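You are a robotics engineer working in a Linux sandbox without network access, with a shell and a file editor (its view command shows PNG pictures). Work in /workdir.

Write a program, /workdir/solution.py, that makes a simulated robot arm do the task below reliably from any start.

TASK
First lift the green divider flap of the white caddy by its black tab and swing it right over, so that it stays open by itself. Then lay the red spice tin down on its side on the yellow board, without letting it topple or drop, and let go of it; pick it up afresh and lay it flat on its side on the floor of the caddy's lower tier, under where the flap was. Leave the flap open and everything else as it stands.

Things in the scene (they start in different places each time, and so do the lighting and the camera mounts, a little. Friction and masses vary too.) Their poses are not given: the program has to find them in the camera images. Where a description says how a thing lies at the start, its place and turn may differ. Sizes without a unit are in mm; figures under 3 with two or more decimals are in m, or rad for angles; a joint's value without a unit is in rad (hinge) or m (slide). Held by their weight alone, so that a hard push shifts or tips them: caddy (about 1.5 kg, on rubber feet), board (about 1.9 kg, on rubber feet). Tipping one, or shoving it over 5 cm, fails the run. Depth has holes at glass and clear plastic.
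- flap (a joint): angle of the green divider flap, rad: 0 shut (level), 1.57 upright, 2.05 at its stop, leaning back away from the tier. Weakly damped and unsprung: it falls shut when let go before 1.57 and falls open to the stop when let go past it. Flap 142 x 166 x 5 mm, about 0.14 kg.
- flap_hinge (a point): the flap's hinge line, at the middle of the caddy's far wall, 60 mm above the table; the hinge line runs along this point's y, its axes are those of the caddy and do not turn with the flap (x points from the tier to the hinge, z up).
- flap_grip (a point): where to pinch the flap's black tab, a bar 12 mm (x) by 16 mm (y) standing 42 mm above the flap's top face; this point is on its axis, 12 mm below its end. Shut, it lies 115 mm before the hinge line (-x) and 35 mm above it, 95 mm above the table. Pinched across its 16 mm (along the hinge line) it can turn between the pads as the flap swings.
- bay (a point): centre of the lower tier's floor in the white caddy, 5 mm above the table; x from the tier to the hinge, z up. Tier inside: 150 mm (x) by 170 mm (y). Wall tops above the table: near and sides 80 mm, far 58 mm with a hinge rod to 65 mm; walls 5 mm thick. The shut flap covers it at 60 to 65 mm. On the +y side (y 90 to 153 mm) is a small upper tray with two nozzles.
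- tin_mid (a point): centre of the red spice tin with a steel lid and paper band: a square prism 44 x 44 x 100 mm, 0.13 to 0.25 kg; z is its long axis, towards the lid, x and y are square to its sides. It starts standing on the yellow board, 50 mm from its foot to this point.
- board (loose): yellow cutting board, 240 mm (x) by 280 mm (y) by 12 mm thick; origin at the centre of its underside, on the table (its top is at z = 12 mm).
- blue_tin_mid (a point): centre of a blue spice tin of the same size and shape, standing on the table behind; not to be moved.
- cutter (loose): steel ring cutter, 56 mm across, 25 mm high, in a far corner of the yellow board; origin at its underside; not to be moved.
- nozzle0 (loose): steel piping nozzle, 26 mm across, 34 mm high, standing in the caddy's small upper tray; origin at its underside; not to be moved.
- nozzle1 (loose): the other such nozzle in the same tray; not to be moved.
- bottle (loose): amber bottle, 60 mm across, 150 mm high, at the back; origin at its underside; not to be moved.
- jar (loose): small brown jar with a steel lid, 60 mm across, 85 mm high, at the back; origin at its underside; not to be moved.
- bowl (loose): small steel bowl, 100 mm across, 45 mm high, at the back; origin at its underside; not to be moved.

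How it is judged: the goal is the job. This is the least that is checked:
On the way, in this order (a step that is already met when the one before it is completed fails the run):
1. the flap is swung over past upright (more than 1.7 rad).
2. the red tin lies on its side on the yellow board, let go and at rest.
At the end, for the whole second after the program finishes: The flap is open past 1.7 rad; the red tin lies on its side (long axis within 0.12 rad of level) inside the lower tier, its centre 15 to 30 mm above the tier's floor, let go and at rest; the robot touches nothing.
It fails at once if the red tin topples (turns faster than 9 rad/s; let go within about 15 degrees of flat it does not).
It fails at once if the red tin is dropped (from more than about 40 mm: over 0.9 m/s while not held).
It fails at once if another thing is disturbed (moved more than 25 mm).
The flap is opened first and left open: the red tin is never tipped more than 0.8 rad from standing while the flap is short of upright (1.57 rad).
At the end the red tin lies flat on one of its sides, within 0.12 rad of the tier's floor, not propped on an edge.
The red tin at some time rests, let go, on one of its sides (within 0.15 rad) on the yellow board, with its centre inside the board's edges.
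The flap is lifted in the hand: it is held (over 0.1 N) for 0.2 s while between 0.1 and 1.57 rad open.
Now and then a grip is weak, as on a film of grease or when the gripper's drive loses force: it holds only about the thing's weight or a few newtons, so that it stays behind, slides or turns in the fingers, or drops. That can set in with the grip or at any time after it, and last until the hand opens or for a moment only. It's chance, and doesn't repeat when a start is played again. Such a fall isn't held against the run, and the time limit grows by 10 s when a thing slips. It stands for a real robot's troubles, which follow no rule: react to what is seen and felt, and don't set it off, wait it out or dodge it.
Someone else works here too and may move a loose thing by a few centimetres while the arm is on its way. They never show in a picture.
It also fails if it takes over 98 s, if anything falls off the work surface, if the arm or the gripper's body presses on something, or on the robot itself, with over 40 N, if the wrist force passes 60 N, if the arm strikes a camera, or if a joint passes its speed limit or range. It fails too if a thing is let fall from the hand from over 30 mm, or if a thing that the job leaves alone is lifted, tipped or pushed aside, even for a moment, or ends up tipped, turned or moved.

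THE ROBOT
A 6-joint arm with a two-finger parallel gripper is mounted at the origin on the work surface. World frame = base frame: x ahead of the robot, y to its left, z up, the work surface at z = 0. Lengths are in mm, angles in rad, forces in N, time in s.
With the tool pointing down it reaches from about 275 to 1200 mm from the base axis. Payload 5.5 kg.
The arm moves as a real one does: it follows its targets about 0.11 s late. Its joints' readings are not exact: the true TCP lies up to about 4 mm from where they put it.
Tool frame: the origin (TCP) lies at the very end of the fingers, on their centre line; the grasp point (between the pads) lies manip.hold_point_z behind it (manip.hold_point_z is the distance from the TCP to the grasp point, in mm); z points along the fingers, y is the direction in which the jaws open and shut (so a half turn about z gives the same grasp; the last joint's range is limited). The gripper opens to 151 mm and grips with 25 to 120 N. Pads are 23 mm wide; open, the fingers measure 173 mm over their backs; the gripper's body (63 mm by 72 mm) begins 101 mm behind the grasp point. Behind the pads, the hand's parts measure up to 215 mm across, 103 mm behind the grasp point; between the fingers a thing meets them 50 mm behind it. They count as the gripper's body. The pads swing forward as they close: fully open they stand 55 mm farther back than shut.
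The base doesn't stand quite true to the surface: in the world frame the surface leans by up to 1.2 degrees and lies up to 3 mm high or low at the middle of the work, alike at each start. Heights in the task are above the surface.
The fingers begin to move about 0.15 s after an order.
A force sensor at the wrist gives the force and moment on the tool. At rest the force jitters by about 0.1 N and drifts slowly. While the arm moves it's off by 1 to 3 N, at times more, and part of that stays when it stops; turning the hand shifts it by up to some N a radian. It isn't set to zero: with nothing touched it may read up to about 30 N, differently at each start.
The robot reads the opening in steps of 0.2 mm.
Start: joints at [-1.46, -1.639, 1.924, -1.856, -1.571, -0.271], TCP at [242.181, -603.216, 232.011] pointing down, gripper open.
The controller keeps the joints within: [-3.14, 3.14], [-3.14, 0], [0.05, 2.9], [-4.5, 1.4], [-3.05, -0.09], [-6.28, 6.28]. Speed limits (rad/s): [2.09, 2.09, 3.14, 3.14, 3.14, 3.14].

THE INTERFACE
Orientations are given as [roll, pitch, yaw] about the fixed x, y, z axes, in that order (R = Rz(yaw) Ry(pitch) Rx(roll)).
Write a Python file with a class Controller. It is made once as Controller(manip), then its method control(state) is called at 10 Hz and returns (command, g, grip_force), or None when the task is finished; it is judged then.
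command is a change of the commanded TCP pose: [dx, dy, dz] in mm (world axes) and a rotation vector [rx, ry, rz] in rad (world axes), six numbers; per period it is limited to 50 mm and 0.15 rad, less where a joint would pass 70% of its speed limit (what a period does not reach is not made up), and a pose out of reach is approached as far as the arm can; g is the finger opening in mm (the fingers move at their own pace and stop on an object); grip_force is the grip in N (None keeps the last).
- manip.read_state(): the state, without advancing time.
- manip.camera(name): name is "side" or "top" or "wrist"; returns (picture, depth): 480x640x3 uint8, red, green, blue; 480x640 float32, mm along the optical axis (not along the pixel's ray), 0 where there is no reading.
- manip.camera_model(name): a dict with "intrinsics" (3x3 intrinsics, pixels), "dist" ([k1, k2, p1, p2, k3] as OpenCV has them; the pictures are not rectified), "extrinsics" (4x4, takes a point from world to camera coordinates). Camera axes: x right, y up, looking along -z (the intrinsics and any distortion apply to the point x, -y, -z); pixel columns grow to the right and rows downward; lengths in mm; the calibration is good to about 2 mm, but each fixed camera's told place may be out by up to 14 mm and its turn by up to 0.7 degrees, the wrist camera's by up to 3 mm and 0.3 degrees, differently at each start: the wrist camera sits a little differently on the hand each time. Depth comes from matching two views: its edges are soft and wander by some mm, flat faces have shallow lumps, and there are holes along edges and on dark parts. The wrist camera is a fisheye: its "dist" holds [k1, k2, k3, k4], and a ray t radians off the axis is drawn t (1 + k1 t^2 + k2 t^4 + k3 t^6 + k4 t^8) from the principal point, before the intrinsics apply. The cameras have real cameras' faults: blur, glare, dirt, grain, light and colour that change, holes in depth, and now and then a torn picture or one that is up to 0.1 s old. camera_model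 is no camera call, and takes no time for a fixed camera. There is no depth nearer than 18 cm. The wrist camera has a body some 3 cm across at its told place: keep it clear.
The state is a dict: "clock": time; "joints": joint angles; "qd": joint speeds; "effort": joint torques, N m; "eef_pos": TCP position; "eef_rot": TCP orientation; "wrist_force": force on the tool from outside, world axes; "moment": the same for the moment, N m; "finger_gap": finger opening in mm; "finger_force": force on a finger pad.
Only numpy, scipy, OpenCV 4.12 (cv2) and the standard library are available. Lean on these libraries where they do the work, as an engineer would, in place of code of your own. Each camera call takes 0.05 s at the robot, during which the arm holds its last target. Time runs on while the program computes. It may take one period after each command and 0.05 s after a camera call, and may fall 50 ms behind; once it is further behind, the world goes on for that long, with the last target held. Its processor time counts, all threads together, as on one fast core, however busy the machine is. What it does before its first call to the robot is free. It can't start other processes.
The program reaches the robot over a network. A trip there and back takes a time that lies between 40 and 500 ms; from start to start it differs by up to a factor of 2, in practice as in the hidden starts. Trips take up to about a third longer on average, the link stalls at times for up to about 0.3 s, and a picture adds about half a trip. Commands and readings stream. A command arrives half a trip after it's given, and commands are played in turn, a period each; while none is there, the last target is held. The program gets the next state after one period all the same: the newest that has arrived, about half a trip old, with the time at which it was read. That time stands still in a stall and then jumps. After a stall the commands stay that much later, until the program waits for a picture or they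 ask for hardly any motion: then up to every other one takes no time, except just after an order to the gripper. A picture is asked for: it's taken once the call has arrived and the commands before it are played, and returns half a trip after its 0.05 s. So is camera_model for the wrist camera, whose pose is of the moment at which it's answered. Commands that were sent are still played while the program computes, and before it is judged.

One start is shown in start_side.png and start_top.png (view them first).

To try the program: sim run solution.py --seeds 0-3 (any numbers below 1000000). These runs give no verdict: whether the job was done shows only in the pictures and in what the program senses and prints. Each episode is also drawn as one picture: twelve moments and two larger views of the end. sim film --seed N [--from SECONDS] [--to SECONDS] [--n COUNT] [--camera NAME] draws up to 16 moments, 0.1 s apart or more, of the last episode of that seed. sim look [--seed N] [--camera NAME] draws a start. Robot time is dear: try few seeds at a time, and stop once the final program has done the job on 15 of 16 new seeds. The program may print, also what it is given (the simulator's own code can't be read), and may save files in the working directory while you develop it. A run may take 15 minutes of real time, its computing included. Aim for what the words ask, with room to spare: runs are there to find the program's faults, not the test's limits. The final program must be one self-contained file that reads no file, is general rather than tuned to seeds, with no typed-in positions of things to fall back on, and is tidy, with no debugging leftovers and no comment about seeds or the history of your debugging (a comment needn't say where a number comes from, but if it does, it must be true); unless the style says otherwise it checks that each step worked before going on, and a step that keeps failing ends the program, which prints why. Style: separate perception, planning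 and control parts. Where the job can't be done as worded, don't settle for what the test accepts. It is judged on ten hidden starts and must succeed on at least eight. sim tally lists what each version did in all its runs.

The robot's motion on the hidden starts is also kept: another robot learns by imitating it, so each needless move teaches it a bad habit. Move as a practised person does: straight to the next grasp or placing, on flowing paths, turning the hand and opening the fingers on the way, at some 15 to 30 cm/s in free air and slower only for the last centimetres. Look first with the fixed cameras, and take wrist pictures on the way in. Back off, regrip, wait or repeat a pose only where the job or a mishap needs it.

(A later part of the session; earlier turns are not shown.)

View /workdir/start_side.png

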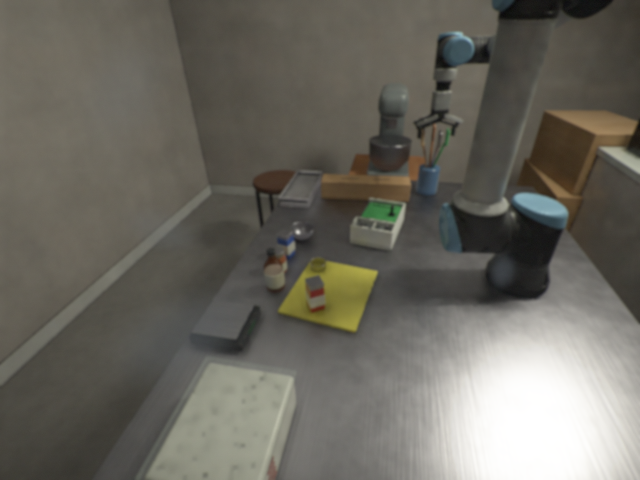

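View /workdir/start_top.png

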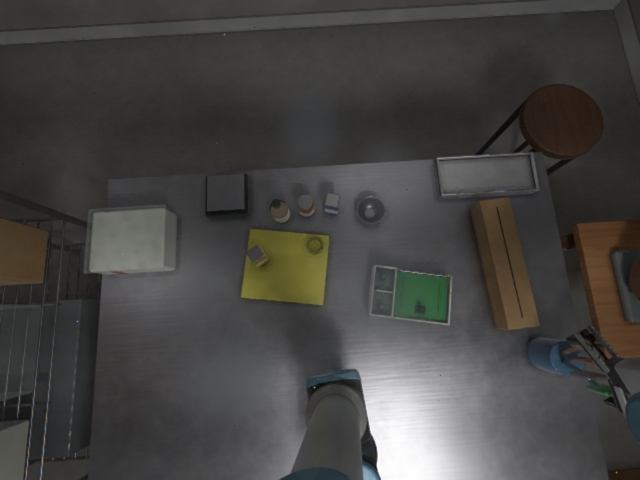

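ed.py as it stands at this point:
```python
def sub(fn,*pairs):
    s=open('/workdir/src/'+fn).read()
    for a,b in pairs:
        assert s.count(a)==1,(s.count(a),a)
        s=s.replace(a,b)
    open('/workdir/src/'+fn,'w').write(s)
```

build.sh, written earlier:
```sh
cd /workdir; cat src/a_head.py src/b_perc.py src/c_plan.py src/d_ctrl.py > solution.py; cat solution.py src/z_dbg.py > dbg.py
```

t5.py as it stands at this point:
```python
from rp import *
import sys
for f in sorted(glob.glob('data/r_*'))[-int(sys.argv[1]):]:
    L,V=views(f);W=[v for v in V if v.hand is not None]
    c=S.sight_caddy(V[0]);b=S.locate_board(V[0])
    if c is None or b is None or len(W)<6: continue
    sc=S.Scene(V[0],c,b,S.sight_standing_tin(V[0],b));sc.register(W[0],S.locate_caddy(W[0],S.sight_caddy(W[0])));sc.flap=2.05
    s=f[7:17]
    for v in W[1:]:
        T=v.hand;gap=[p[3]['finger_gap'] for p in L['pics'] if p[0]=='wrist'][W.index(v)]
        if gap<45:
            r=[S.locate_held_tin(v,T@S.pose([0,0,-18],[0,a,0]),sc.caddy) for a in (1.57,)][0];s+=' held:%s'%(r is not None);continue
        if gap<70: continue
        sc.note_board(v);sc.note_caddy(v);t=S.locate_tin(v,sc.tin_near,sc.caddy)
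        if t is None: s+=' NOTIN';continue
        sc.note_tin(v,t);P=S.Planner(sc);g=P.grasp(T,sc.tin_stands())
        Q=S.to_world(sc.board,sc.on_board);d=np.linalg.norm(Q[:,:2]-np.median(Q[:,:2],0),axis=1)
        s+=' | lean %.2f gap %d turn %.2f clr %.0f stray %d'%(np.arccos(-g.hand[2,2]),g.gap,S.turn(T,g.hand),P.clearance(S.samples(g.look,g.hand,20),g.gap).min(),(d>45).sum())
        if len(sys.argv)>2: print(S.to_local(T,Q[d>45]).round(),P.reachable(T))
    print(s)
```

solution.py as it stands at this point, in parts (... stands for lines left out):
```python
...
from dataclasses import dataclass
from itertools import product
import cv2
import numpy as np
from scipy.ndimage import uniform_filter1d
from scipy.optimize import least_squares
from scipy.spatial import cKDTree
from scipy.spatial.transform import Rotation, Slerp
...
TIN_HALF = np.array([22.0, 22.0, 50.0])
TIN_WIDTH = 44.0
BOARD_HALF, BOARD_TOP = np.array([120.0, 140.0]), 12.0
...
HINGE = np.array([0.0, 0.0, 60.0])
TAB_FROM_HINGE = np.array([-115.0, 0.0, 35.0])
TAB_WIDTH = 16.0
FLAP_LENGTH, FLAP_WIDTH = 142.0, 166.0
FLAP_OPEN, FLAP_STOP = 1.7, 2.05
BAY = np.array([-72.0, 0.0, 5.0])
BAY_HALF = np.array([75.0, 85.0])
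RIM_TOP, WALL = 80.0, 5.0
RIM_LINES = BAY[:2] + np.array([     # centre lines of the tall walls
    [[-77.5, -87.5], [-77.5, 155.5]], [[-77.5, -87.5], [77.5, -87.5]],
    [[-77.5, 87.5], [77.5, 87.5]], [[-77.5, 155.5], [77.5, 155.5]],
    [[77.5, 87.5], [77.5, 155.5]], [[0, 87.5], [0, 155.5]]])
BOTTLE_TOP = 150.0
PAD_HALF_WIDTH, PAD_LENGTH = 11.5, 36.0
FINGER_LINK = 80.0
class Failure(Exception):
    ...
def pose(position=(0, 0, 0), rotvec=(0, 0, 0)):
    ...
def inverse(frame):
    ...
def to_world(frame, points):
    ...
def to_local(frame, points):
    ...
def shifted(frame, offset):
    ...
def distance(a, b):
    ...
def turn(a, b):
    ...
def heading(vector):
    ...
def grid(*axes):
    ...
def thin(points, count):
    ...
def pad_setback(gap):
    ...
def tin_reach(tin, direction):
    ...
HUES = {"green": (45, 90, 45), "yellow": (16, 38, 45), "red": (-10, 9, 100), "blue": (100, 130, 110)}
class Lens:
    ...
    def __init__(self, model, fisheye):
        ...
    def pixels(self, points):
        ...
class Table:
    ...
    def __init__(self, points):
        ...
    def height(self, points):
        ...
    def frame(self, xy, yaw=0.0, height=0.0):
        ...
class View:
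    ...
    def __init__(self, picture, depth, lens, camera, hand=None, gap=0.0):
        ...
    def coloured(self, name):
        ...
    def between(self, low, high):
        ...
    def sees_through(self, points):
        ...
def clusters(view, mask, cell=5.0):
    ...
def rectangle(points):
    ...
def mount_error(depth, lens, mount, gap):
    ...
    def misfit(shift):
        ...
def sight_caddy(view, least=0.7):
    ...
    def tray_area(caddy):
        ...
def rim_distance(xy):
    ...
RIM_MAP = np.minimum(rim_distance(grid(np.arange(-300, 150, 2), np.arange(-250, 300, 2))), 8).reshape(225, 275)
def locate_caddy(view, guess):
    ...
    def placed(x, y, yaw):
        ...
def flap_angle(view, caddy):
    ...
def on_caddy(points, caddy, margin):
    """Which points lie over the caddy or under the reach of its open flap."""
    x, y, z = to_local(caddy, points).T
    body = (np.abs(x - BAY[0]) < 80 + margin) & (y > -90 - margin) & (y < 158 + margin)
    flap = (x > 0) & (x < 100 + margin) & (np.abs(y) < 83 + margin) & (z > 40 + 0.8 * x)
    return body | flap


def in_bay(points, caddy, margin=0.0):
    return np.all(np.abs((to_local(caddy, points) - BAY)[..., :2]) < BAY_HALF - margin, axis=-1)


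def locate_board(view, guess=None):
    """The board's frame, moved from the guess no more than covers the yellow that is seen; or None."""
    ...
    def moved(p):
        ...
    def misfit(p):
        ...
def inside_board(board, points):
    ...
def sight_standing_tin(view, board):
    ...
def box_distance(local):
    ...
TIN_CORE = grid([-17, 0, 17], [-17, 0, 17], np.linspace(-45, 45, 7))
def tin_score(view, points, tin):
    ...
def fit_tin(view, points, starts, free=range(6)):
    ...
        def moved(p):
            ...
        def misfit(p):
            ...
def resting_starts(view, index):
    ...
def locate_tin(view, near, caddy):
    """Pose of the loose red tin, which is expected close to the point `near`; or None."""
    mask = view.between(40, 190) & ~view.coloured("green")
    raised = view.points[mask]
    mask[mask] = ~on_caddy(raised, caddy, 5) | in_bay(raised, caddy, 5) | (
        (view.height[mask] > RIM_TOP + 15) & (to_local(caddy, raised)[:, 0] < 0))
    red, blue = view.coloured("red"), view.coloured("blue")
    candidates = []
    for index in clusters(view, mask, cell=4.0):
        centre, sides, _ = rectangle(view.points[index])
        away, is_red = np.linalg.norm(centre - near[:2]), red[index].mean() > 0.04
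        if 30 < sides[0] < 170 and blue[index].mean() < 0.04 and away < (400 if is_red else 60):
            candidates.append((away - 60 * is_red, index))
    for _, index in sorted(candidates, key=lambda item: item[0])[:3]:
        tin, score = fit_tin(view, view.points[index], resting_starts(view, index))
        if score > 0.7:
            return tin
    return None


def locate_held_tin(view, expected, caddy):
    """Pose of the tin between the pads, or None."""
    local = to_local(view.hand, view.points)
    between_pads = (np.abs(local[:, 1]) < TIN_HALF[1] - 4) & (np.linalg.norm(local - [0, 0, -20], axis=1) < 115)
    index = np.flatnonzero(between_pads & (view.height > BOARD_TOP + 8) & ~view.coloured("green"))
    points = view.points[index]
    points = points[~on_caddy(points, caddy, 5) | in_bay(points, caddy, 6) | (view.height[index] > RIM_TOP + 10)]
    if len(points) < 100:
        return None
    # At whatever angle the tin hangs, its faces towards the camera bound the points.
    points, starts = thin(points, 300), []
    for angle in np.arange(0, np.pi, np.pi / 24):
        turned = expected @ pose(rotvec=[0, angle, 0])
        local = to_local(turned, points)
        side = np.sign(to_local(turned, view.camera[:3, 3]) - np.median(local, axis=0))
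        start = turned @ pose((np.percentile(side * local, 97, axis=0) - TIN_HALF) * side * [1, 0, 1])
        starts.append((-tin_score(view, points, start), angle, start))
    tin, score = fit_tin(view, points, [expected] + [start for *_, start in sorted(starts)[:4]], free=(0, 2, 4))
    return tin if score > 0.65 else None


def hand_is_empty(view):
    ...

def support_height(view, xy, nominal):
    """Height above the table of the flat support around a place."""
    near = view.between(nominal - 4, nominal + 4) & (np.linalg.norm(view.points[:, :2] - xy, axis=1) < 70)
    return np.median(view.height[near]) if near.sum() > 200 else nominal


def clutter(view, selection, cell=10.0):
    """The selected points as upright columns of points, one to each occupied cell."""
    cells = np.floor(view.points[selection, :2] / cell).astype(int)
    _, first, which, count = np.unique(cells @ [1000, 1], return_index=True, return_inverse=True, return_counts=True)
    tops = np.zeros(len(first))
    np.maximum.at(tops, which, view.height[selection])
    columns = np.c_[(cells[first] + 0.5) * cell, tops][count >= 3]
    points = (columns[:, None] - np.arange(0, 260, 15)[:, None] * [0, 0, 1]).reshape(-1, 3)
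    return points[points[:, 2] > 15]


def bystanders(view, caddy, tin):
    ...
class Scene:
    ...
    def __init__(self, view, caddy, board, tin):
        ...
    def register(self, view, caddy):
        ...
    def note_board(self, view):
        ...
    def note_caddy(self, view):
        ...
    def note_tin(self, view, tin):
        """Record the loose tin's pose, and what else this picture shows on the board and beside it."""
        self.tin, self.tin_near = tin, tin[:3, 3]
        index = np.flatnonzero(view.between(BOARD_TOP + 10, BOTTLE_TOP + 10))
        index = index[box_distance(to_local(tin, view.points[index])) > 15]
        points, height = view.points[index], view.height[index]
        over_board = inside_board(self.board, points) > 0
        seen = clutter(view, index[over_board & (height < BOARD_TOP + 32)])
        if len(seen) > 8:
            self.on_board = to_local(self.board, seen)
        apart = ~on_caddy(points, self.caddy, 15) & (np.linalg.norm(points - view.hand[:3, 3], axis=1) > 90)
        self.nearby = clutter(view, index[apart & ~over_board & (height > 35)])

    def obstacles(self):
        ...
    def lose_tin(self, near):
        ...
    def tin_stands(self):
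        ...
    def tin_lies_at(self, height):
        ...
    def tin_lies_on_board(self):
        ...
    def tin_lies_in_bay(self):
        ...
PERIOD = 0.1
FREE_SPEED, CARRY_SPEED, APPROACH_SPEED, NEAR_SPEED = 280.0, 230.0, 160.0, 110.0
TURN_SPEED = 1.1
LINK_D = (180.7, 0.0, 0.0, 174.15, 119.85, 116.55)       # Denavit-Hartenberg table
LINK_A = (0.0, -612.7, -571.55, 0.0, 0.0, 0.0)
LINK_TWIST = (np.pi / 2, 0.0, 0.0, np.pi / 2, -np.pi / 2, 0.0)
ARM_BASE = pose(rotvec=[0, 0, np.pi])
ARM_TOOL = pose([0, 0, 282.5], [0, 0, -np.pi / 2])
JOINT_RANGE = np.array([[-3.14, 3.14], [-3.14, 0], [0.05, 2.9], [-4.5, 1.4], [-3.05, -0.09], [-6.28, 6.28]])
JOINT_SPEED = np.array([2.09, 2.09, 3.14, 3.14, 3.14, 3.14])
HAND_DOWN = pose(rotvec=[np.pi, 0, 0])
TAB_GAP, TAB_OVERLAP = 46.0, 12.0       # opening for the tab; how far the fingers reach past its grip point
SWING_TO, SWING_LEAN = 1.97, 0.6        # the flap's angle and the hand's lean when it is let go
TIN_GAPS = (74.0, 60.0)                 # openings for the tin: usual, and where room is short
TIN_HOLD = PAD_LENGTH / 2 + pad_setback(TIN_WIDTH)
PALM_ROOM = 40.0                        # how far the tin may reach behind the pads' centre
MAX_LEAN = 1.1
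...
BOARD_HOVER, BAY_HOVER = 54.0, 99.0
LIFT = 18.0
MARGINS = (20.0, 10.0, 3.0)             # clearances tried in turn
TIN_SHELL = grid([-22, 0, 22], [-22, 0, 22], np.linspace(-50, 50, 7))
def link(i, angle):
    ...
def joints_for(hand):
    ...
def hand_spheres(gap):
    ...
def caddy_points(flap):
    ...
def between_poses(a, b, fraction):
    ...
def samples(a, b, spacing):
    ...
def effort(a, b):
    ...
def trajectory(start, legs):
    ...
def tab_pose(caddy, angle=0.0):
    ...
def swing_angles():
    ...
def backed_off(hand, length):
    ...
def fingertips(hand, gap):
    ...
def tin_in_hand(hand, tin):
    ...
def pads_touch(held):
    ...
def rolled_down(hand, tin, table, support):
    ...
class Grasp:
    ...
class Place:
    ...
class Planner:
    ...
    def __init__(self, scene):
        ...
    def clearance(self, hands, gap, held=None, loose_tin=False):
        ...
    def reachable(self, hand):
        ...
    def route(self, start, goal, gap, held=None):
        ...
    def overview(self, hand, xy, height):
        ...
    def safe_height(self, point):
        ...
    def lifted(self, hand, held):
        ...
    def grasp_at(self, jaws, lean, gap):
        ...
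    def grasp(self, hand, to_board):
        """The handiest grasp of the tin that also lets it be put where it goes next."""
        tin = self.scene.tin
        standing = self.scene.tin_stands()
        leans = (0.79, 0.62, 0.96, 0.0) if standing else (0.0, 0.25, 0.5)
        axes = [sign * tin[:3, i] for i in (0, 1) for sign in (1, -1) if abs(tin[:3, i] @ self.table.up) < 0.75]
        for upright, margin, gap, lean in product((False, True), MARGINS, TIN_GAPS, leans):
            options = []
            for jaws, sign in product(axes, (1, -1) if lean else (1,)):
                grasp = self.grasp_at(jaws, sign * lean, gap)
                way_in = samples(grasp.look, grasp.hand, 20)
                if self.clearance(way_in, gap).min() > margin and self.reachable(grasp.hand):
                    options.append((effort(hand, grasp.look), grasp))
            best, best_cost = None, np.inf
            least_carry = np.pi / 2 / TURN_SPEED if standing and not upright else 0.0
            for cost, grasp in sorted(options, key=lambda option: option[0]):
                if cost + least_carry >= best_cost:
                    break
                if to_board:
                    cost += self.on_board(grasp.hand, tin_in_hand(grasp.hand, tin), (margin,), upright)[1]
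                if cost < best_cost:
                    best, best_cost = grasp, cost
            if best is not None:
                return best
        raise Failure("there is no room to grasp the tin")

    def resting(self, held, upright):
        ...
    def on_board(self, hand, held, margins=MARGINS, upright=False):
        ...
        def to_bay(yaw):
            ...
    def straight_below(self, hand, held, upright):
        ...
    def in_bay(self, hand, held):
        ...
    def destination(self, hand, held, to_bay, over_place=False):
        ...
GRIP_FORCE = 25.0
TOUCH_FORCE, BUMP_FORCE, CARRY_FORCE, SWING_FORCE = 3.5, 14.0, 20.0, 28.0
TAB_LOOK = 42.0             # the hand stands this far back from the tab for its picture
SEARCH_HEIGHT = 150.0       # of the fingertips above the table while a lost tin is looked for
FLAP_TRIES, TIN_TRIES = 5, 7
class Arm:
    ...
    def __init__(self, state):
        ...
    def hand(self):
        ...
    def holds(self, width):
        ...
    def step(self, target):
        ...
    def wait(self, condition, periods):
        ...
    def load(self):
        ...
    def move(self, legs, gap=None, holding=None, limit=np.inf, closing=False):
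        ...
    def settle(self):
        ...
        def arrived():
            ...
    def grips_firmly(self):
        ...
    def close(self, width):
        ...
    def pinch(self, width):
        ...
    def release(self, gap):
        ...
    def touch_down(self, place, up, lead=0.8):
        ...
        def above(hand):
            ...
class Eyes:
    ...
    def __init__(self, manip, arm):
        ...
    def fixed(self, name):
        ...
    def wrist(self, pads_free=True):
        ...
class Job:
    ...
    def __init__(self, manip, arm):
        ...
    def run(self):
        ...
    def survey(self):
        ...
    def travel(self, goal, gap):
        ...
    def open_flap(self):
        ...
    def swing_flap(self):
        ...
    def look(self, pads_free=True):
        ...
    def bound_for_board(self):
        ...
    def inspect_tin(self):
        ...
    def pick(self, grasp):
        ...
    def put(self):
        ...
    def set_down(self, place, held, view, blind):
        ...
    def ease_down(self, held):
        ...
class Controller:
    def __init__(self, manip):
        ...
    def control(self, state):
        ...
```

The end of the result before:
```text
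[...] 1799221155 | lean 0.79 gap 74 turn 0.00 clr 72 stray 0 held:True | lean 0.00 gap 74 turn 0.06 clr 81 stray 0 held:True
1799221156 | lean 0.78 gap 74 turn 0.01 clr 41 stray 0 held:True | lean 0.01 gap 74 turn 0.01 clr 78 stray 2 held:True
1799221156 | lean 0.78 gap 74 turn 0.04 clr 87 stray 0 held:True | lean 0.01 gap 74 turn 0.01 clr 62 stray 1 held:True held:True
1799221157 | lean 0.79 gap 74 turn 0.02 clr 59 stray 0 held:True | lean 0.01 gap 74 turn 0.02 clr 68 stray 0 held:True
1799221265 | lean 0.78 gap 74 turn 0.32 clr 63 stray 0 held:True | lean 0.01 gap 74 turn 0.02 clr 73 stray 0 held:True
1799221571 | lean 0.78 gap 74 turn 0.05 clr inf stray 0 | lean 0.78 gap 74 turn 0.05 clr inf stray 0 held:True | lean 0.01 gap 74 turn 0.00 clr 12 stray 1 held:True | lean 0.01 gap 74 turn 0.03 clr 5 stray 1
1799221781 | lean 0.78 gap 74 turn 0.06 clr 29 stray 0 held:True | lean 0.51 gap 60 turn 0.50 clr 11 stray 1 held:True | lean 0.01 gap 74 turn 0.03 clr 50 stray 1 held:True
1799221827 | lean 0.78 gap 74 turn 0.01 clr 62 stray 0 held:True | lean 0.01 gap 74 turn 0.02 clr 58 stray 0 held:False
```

```bash
cd /workdir; python3 - <<'E'
from ed import sub
sub('b_perc.py',
('''def in_bay(points''','''def apart_from_caddy(view, mask, caddy):
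    """The mask without the points on the caddy's walls, tray and open flap."""
    points, mask = view.points[mask], mask.copy()
    x, _, z = to_local(caddy, points).T
    mask[mask] = ~on_caddy(points, caddy, 5) | in_bay(points, caddy, 6) | ((z > RIM_TOP + 12) & (x < -2))
    return mask


def in_bay(points'''),
('''    mask = view.between(40, 190) & ~view.coloured("green")
    raised = view.points[mask]
    mask[mask] = ~on_caddy(raised, caddy, 5) | in_bay(raised, caddy, 5) | (
        (view.height[mask] > RIM_TOP + 15) & (to_local(caddy, raised)[:, 0] < 0))
''','''    mask = apart_from_caddy(view, view.between(40, 190) & ~view.coloured("green"), caddy)
'''),
('''    index = np.flatnonzero(between_pads & (view.height > BOARD_TOP + 8) & ~view.coloured("green"))
    points = view.points[index]
    points = points[~on_caddy(points, caddy, 5) | in_bay(points, caddy, 6) | (view.height[index] > RIM_TOP + 10)]
''','''    mask = between_pads & (view.height > BOARD_TOP + 8) & ~view.coloured("green")
    points = view.points[apart_from_caddy(view, mask, caddy)]
'''),
('''def clutter(view''','''def solid(view, index):
    """These points without the specks that depth edges leave in the air."""
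    mask = np.zeros(len(view.points), bool)
    mask[index] = True
    return np.concatenate([index[:0]] + [cluster for cluster in clusters(view, mask) if len(cluster) >= 40])


def clutter(view'''),
("clutter(view, index[over_board & (height < BOARD_TOP + 32)])","clutter(view, solid(view, index[over_board & (height < BOARD_TOP + 32)]))"),
("clutter(view, index[apart & ~over_board & (height > 35)])","clutter(view, solid(view, index[apart & ~over_board & (height > 35)]))"),
)
sub('c_plan.py',
('''        for upright, margin, gap, lean in product((False, True), MARGINS, TIN_GAPS, leans):
''','''        trials = list(product((False, True), MARGINS, TIN_GAPS, leans))
        if not standing:    # only a hand that points straight down goes on into the tier
            trials.sort(key=lambda trial: trial[3])
        for upright, margin, gap, lean in trials:
'''))
E
sh build.sh; sed -i "s/stray %d'%(/stray %d n %d'%(/; s/(d>45).sum())/(d>45).sum(),len(Q))/" t5.py; python3 t5.py 30 | cut -c1-230; awk 'length>120' solution.py
```

```text
1799220470 | lean 0.78 gap 74 turn 0.04 clr 28 stray 0 n 44 held:True | lean 0.01 gap 74 turn 0.04 clr 49 stray 0 n 38 held:True
1799220537 | lean 0.78 gap 74 turn 0.03 clr 65 stray 0 n 9 held:True | lean 0.01 gap 74 turn 0.02 clr inf stray 0 n 36 held:True
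1799220538 | lean 0.78 gap 74 turn 0.04 clr 44 stray 0 n 42 held:True | lean 0.01 gap 74 turn 0.01 clr 37 stray 0 n 40 held:True
1799220540 | lean 0.78 gap 74 turn 0.03 clr 74 stray 0 n 40 held:True | lean 0.01 gap 74 turn 0.06 clr 60 stray 0 n 40 held:True
1799220541 | lean 0.78 gap 74 turn 0.03 clr inf stray 0 n 38 held:True | lean 0.02 gap 74 turn 0.09 clr 53 stray 0 n 40 held:True
1799220568 | lean 0.78 gap 74 turn 0.05 clr 25 stray 0 n 40 held:True | lean 0.01 gap 74 turn 0.06 clr inf stray 0 n 24 held:True
1799220790 | lean 0.78 gap 74 turn 0.01 clr 27 stray 0 n 38 held:True | lean 0.01 gap 74 turn 0.01 clr 44 stray 0 n 30 held:True
1799220936 | lean 0.79 gap 74 turn 0.04 clr 63 stray 0 n 44 held:True held:True | lean 0.78 gap 74 turn 0.01 clr 61 stray 0 n 42 held:True | lean 0.01 gap 74 turn 0.01 clr 55 stray 0 n 40 | lean 0.01 gap 74 turn 0.03 clr 42 stray 
1799220985 | lean 0.78 gap 74 turn 0.04 clr 51 stray 0 n 34 held:True | lean 0.01 gap 74 turn 0.01 clr 35 stray 0 n 36 held:True
1799221086 | lean 0.78 gap 74 turn 0.04 clr 21 stray 0 n 38 held:True | lean 0.01 gap 74 turn 0.06 clr 83 stray 0 n 36 held:True
1799221122 | lean 0.78 gap 74 turn 0.02 clr 48 stray 0 n 40 held:True | lean 0.01 gap 74 turn 0.01 clr 76 stray 0 n 32 held:True
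1799221122 | lean 0.78 gap 74 turn 0.09 clr 60 stray 0 n 34 held:True | lean 0.01 gap 74 turn 0.01 clr 72 stray 0 n 30 held:True
1799221122 | lean 0.78 gap 74 turn 0.03 clr 27 stray 0 n 44 held:True | lean 0.01 gap 74 turn 0.01 clr 52 stray 0 n 36 held:True
1799221122 | lean 0.78 gap 74 turn 0.02 clr 66 stray 0 n 40 held:True | lean 0.01 gap 74 turn 0.01 clr inf stray 0 n 34 held:True
1799221155 | lean 0.79 gap 74 turn 0.00 clr 72 stray 0 n 40 held:True | lean 0.00 gap 74 turn 0.06 clr 81 stray 0 n 44 held:True
1799221156 | lean 0.78 gap 74 turn 0.01 clr 41 stray 0 n 46 held:True | lean 0.01 gap 74 turn 0.01 clr 78 stray 2 n 32 held:True
1799221156 | lean 0.78 gap 74 turn 0.04 clr 87 stray 0 n 42 held:True | lean 0.01 gap 74 turn 0.01 clr 72 stray 0 n 38 held:True held:True
1799221157 | lean 0.79 gap 74 turn 0.02 clr 59 stray 0 n 42 held:True | lean 0.01 gap 74 turn 0.02 clr 68 stray 0 n 40 held:True
1799221265 | lean 0.78 gap 74 turn 0.32 clr 63 stray 0 n 42 held:True | lean 0.01 gap 74 turn 0.02 clr 73 stray 0 n 26 held:True
1799221571 | lean 0.78 gap 74 turn 0.05 clr inf stray 0 n 38 | lean 0.78 gap 74 turn 0.05 clr inf stray 0 n 36 held:True | lean 0.01 gap 74 turn 0.00 clr inf stray 0 n 38 held:True | lean 0.01 gap 74 turn 0.03 clr inf stray 0 n 38
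1799221781 | lean 0.78 gap 74 turn 0.06 clr 29 stray 0 n 46 held:True | lean 0.01 gap 74 turn 0.02 clr 45 stray 0 n 40 held:True | lean 0.01 gap 74 turn 0.03 clr 50 stray 0 n 36 held:True
1799221827 | lean 0.78 gap 74 turn 0.01 clr 62 stray 0 n 38 held:True | lean 0.01 gap 74 turn 0.02 clr 58 stray 0 n 36 held:True
```

```bash
cd /workdir; python3 - <<'E'
from ed import sub
sub('b_perc.py',('''        if len(seen) > 8:
            self.on_board = to_local(self.board, seen)
''','''        kept = self.on_board[:0] if len(seen) >= 30 else self.on_board       # a part view only adds
        self.on_board = np.r_[kept, to_local(self.board, seen)]
'''))
E
sh build.sh; python3 t5.py 2 | cut -c1-200; sim run solution.py --seeds 200-215 | grep -v -e drawn -e printed; python3 -c "
import cv2,glob,numpy as np
t=[cv2.resize(cv2.imread(glob.glob(f'pics/film_*_{s}.png')[0])[675:],(640,240),interpolation=cv2.INTER_AREA) for s in range(200,216)]+[np.zeros((240,640,3),np.uint8)]*2
cv2.imwrite('m.png',np.vstack([np.hstack(t[i:i+3]) for i in range(0,18,3)]))"; sim tally | tail -2
```

View /workdir/m.png

```text
1799221781 | lean 0.78 gap 74 turn 0.06 clr 29 stray 0 n 46 held:True | lean 0.01 gap 74 turn 0.02 clr 45 stray 0 n 40 held:True | lean 0.01 gap 74 turn 0.03 clr 50 stray 0 n 36 held:True
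1799221827 | lean 0.78 gap 74 turn 0.01 clr 62 stray 0 n 38 held:True | lean 0.01 gap 74 turn 0.02 clr 58 stray 0 n 36 held:True
seed 200: ran (26.22 s, 0.46 s of it while the program computed)
  peaks (forces smoothed over 0.04 s; joint_speed as a share of its limit): {'wrist_N': 14.06, 'joint_speed': 0.43}
    done: the flap is open and the tin lies in the lower tier
seed 201: ran (28.85 s, 0.44 s of it while the program computed)
  peaks (forces smoothed over 0.04 s; joint_speed as a share of its limit): {'wrist_N': 14.14, 'joint_speed': 0.42}
    done: the flap is open and the tin lies in the lower tier
seed 202: ran (27.66 s, 0.47 s of it while the program computed)
  peaks (forces smoothed over 0.04 s; joint_speed as a share of its limit): {'wrist_N': 16.23, 'joint_speed': 0.49}
    done: the flap is open and the tin lies in the lower tier
seed 203: ran (29.72 s, 0.51 s of it while the program computed)
  peaks (forces smoothed over 0.04 s; joint_speed as a share of its limit): {'wrist_N': 10.95, 'joint_speed': 0.48}
    done: the flap is open and the tin lies in the lower tier
seed 204: ran (26.77 s, 0.43 s of it while the program computed)
  peaks (forces smoothed over 0.04 s; joint_speed as a share of its limit): {'wrist_N': 13.78, 'joint_speed': 0.51}
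    done: the flap is open and the tin lies in the lower tier
seed 205: ran (27.76 s, 0.52 s of it while the program computed)
  peaks (forces smoothed over 0.04 s; joint_speed as a share of its limit): {'wrist_N': 10.47, 'joint_speed': 0.48}
    done: the flap is open and the tin lies in the lower tier
seed 206: ran (26.82 s, 0.46 s of it while the program computed)
  peaks (forces smoothed over 0.04 s; joint_speed as a share of its limit): {'wrist_N': 10.98, 'joint_speed': 0.5}
    done: the flap is open and the tin lies in the lower tier
seed 207: ran (26.92 s, 0.41 s of it while the program computed)
  peaks (forces smoothed over 0.04 s; joint_speed as a share of its limit): {'wrist_N': 13.24, 'joint_speed': 0.55}
    done: the flap is open and the tin lies in the lower tier
seed 208: ran (25.62 s, 0.49 s of it while the program computed)
  peaks (forces smoothed over 0.04 s; joint_speed as a share of its limit): {'wrist_N': 13.28, 'joint_speed': 0.4}
    done: the flap is open and the tin lies in the lower tier
seed 209: ran (27.44 s, 0.5 s of it while the program computed)
  peaks (forces smoothed over 0.04 s; joint_speed as a share of its limit): {'wrist_N': 12.94, 'joint_speed': 0.5}
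    done: the flap is open and the tin lies in the lower tier
seed 210: ran (27.25 s, 0.48 s of it while the program computed)
  peaks (forces smoothed over 0.04 s; joint_speed as a share of its limit): {'wrist_N': 14.53, 'joint_speed': 0.49}
    done: the flap is open and the tin lies in the lower tier
seed 211: ran (27.15 s, 0.48 s of it while the program computed)
  peaks (forces smoothed over 0.04 s; joint_speed as a share of its limit): {'wrist_N': 17.44, 'joint_speed': 0.51}
    done: the flap is open and the tin lies in the lower tier
seed 212: ran (27.7 s, 0.35 s of it while the program computed)
  peaks (forces smoothed over 0.04 s; joint_speed as a share of its limit): {'wrist_N': 13.01, 'joint_speed': 0.38}
    done: the flap is open and the tin lies in the lower tier
seed 213: ran (26.61 s, 0.44 s of it while the program computed)
  peaks (forces smoothed over 0.04 s; joint_speed as a share of its limit): {'wrist_N': 12.5, 'joint_speed': 0.52}
    done: the flap is open and the tin lies in the lower tier
seed 214: ran (27.53 s, 0.35 s of it while the program computed)
  peaks (forces smoothed over 0.04 s; joint_speed as a share of its limit): {'wrist_N': 11.48, 'joint_speed': 0.5}
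    done: the flap is open and the tin lies in the lower tier
seed 215: ran (28.28 s, 0.4 s of it while the program computed)
  peaks (forces smoothed over 0.04 s; joint_speed as a share of its limit): {'wrist_N': 10.94, 'joint_speed': 0.41}
    done: the flap is open and the tin lies in the lower tier
16 run
version 19, dbg.py: 2 runs, on seeds 120,122; peak wrist force 21 N, highest fall 0 mm, largest shift of a thing to be left alone 1 mm
version 20, solution.py as it stands: 16 runs, on seeds 200-215; peak wrist force 17 N, highest fall 0 mm, largest shift of a thing to be left alone 6 mm
```

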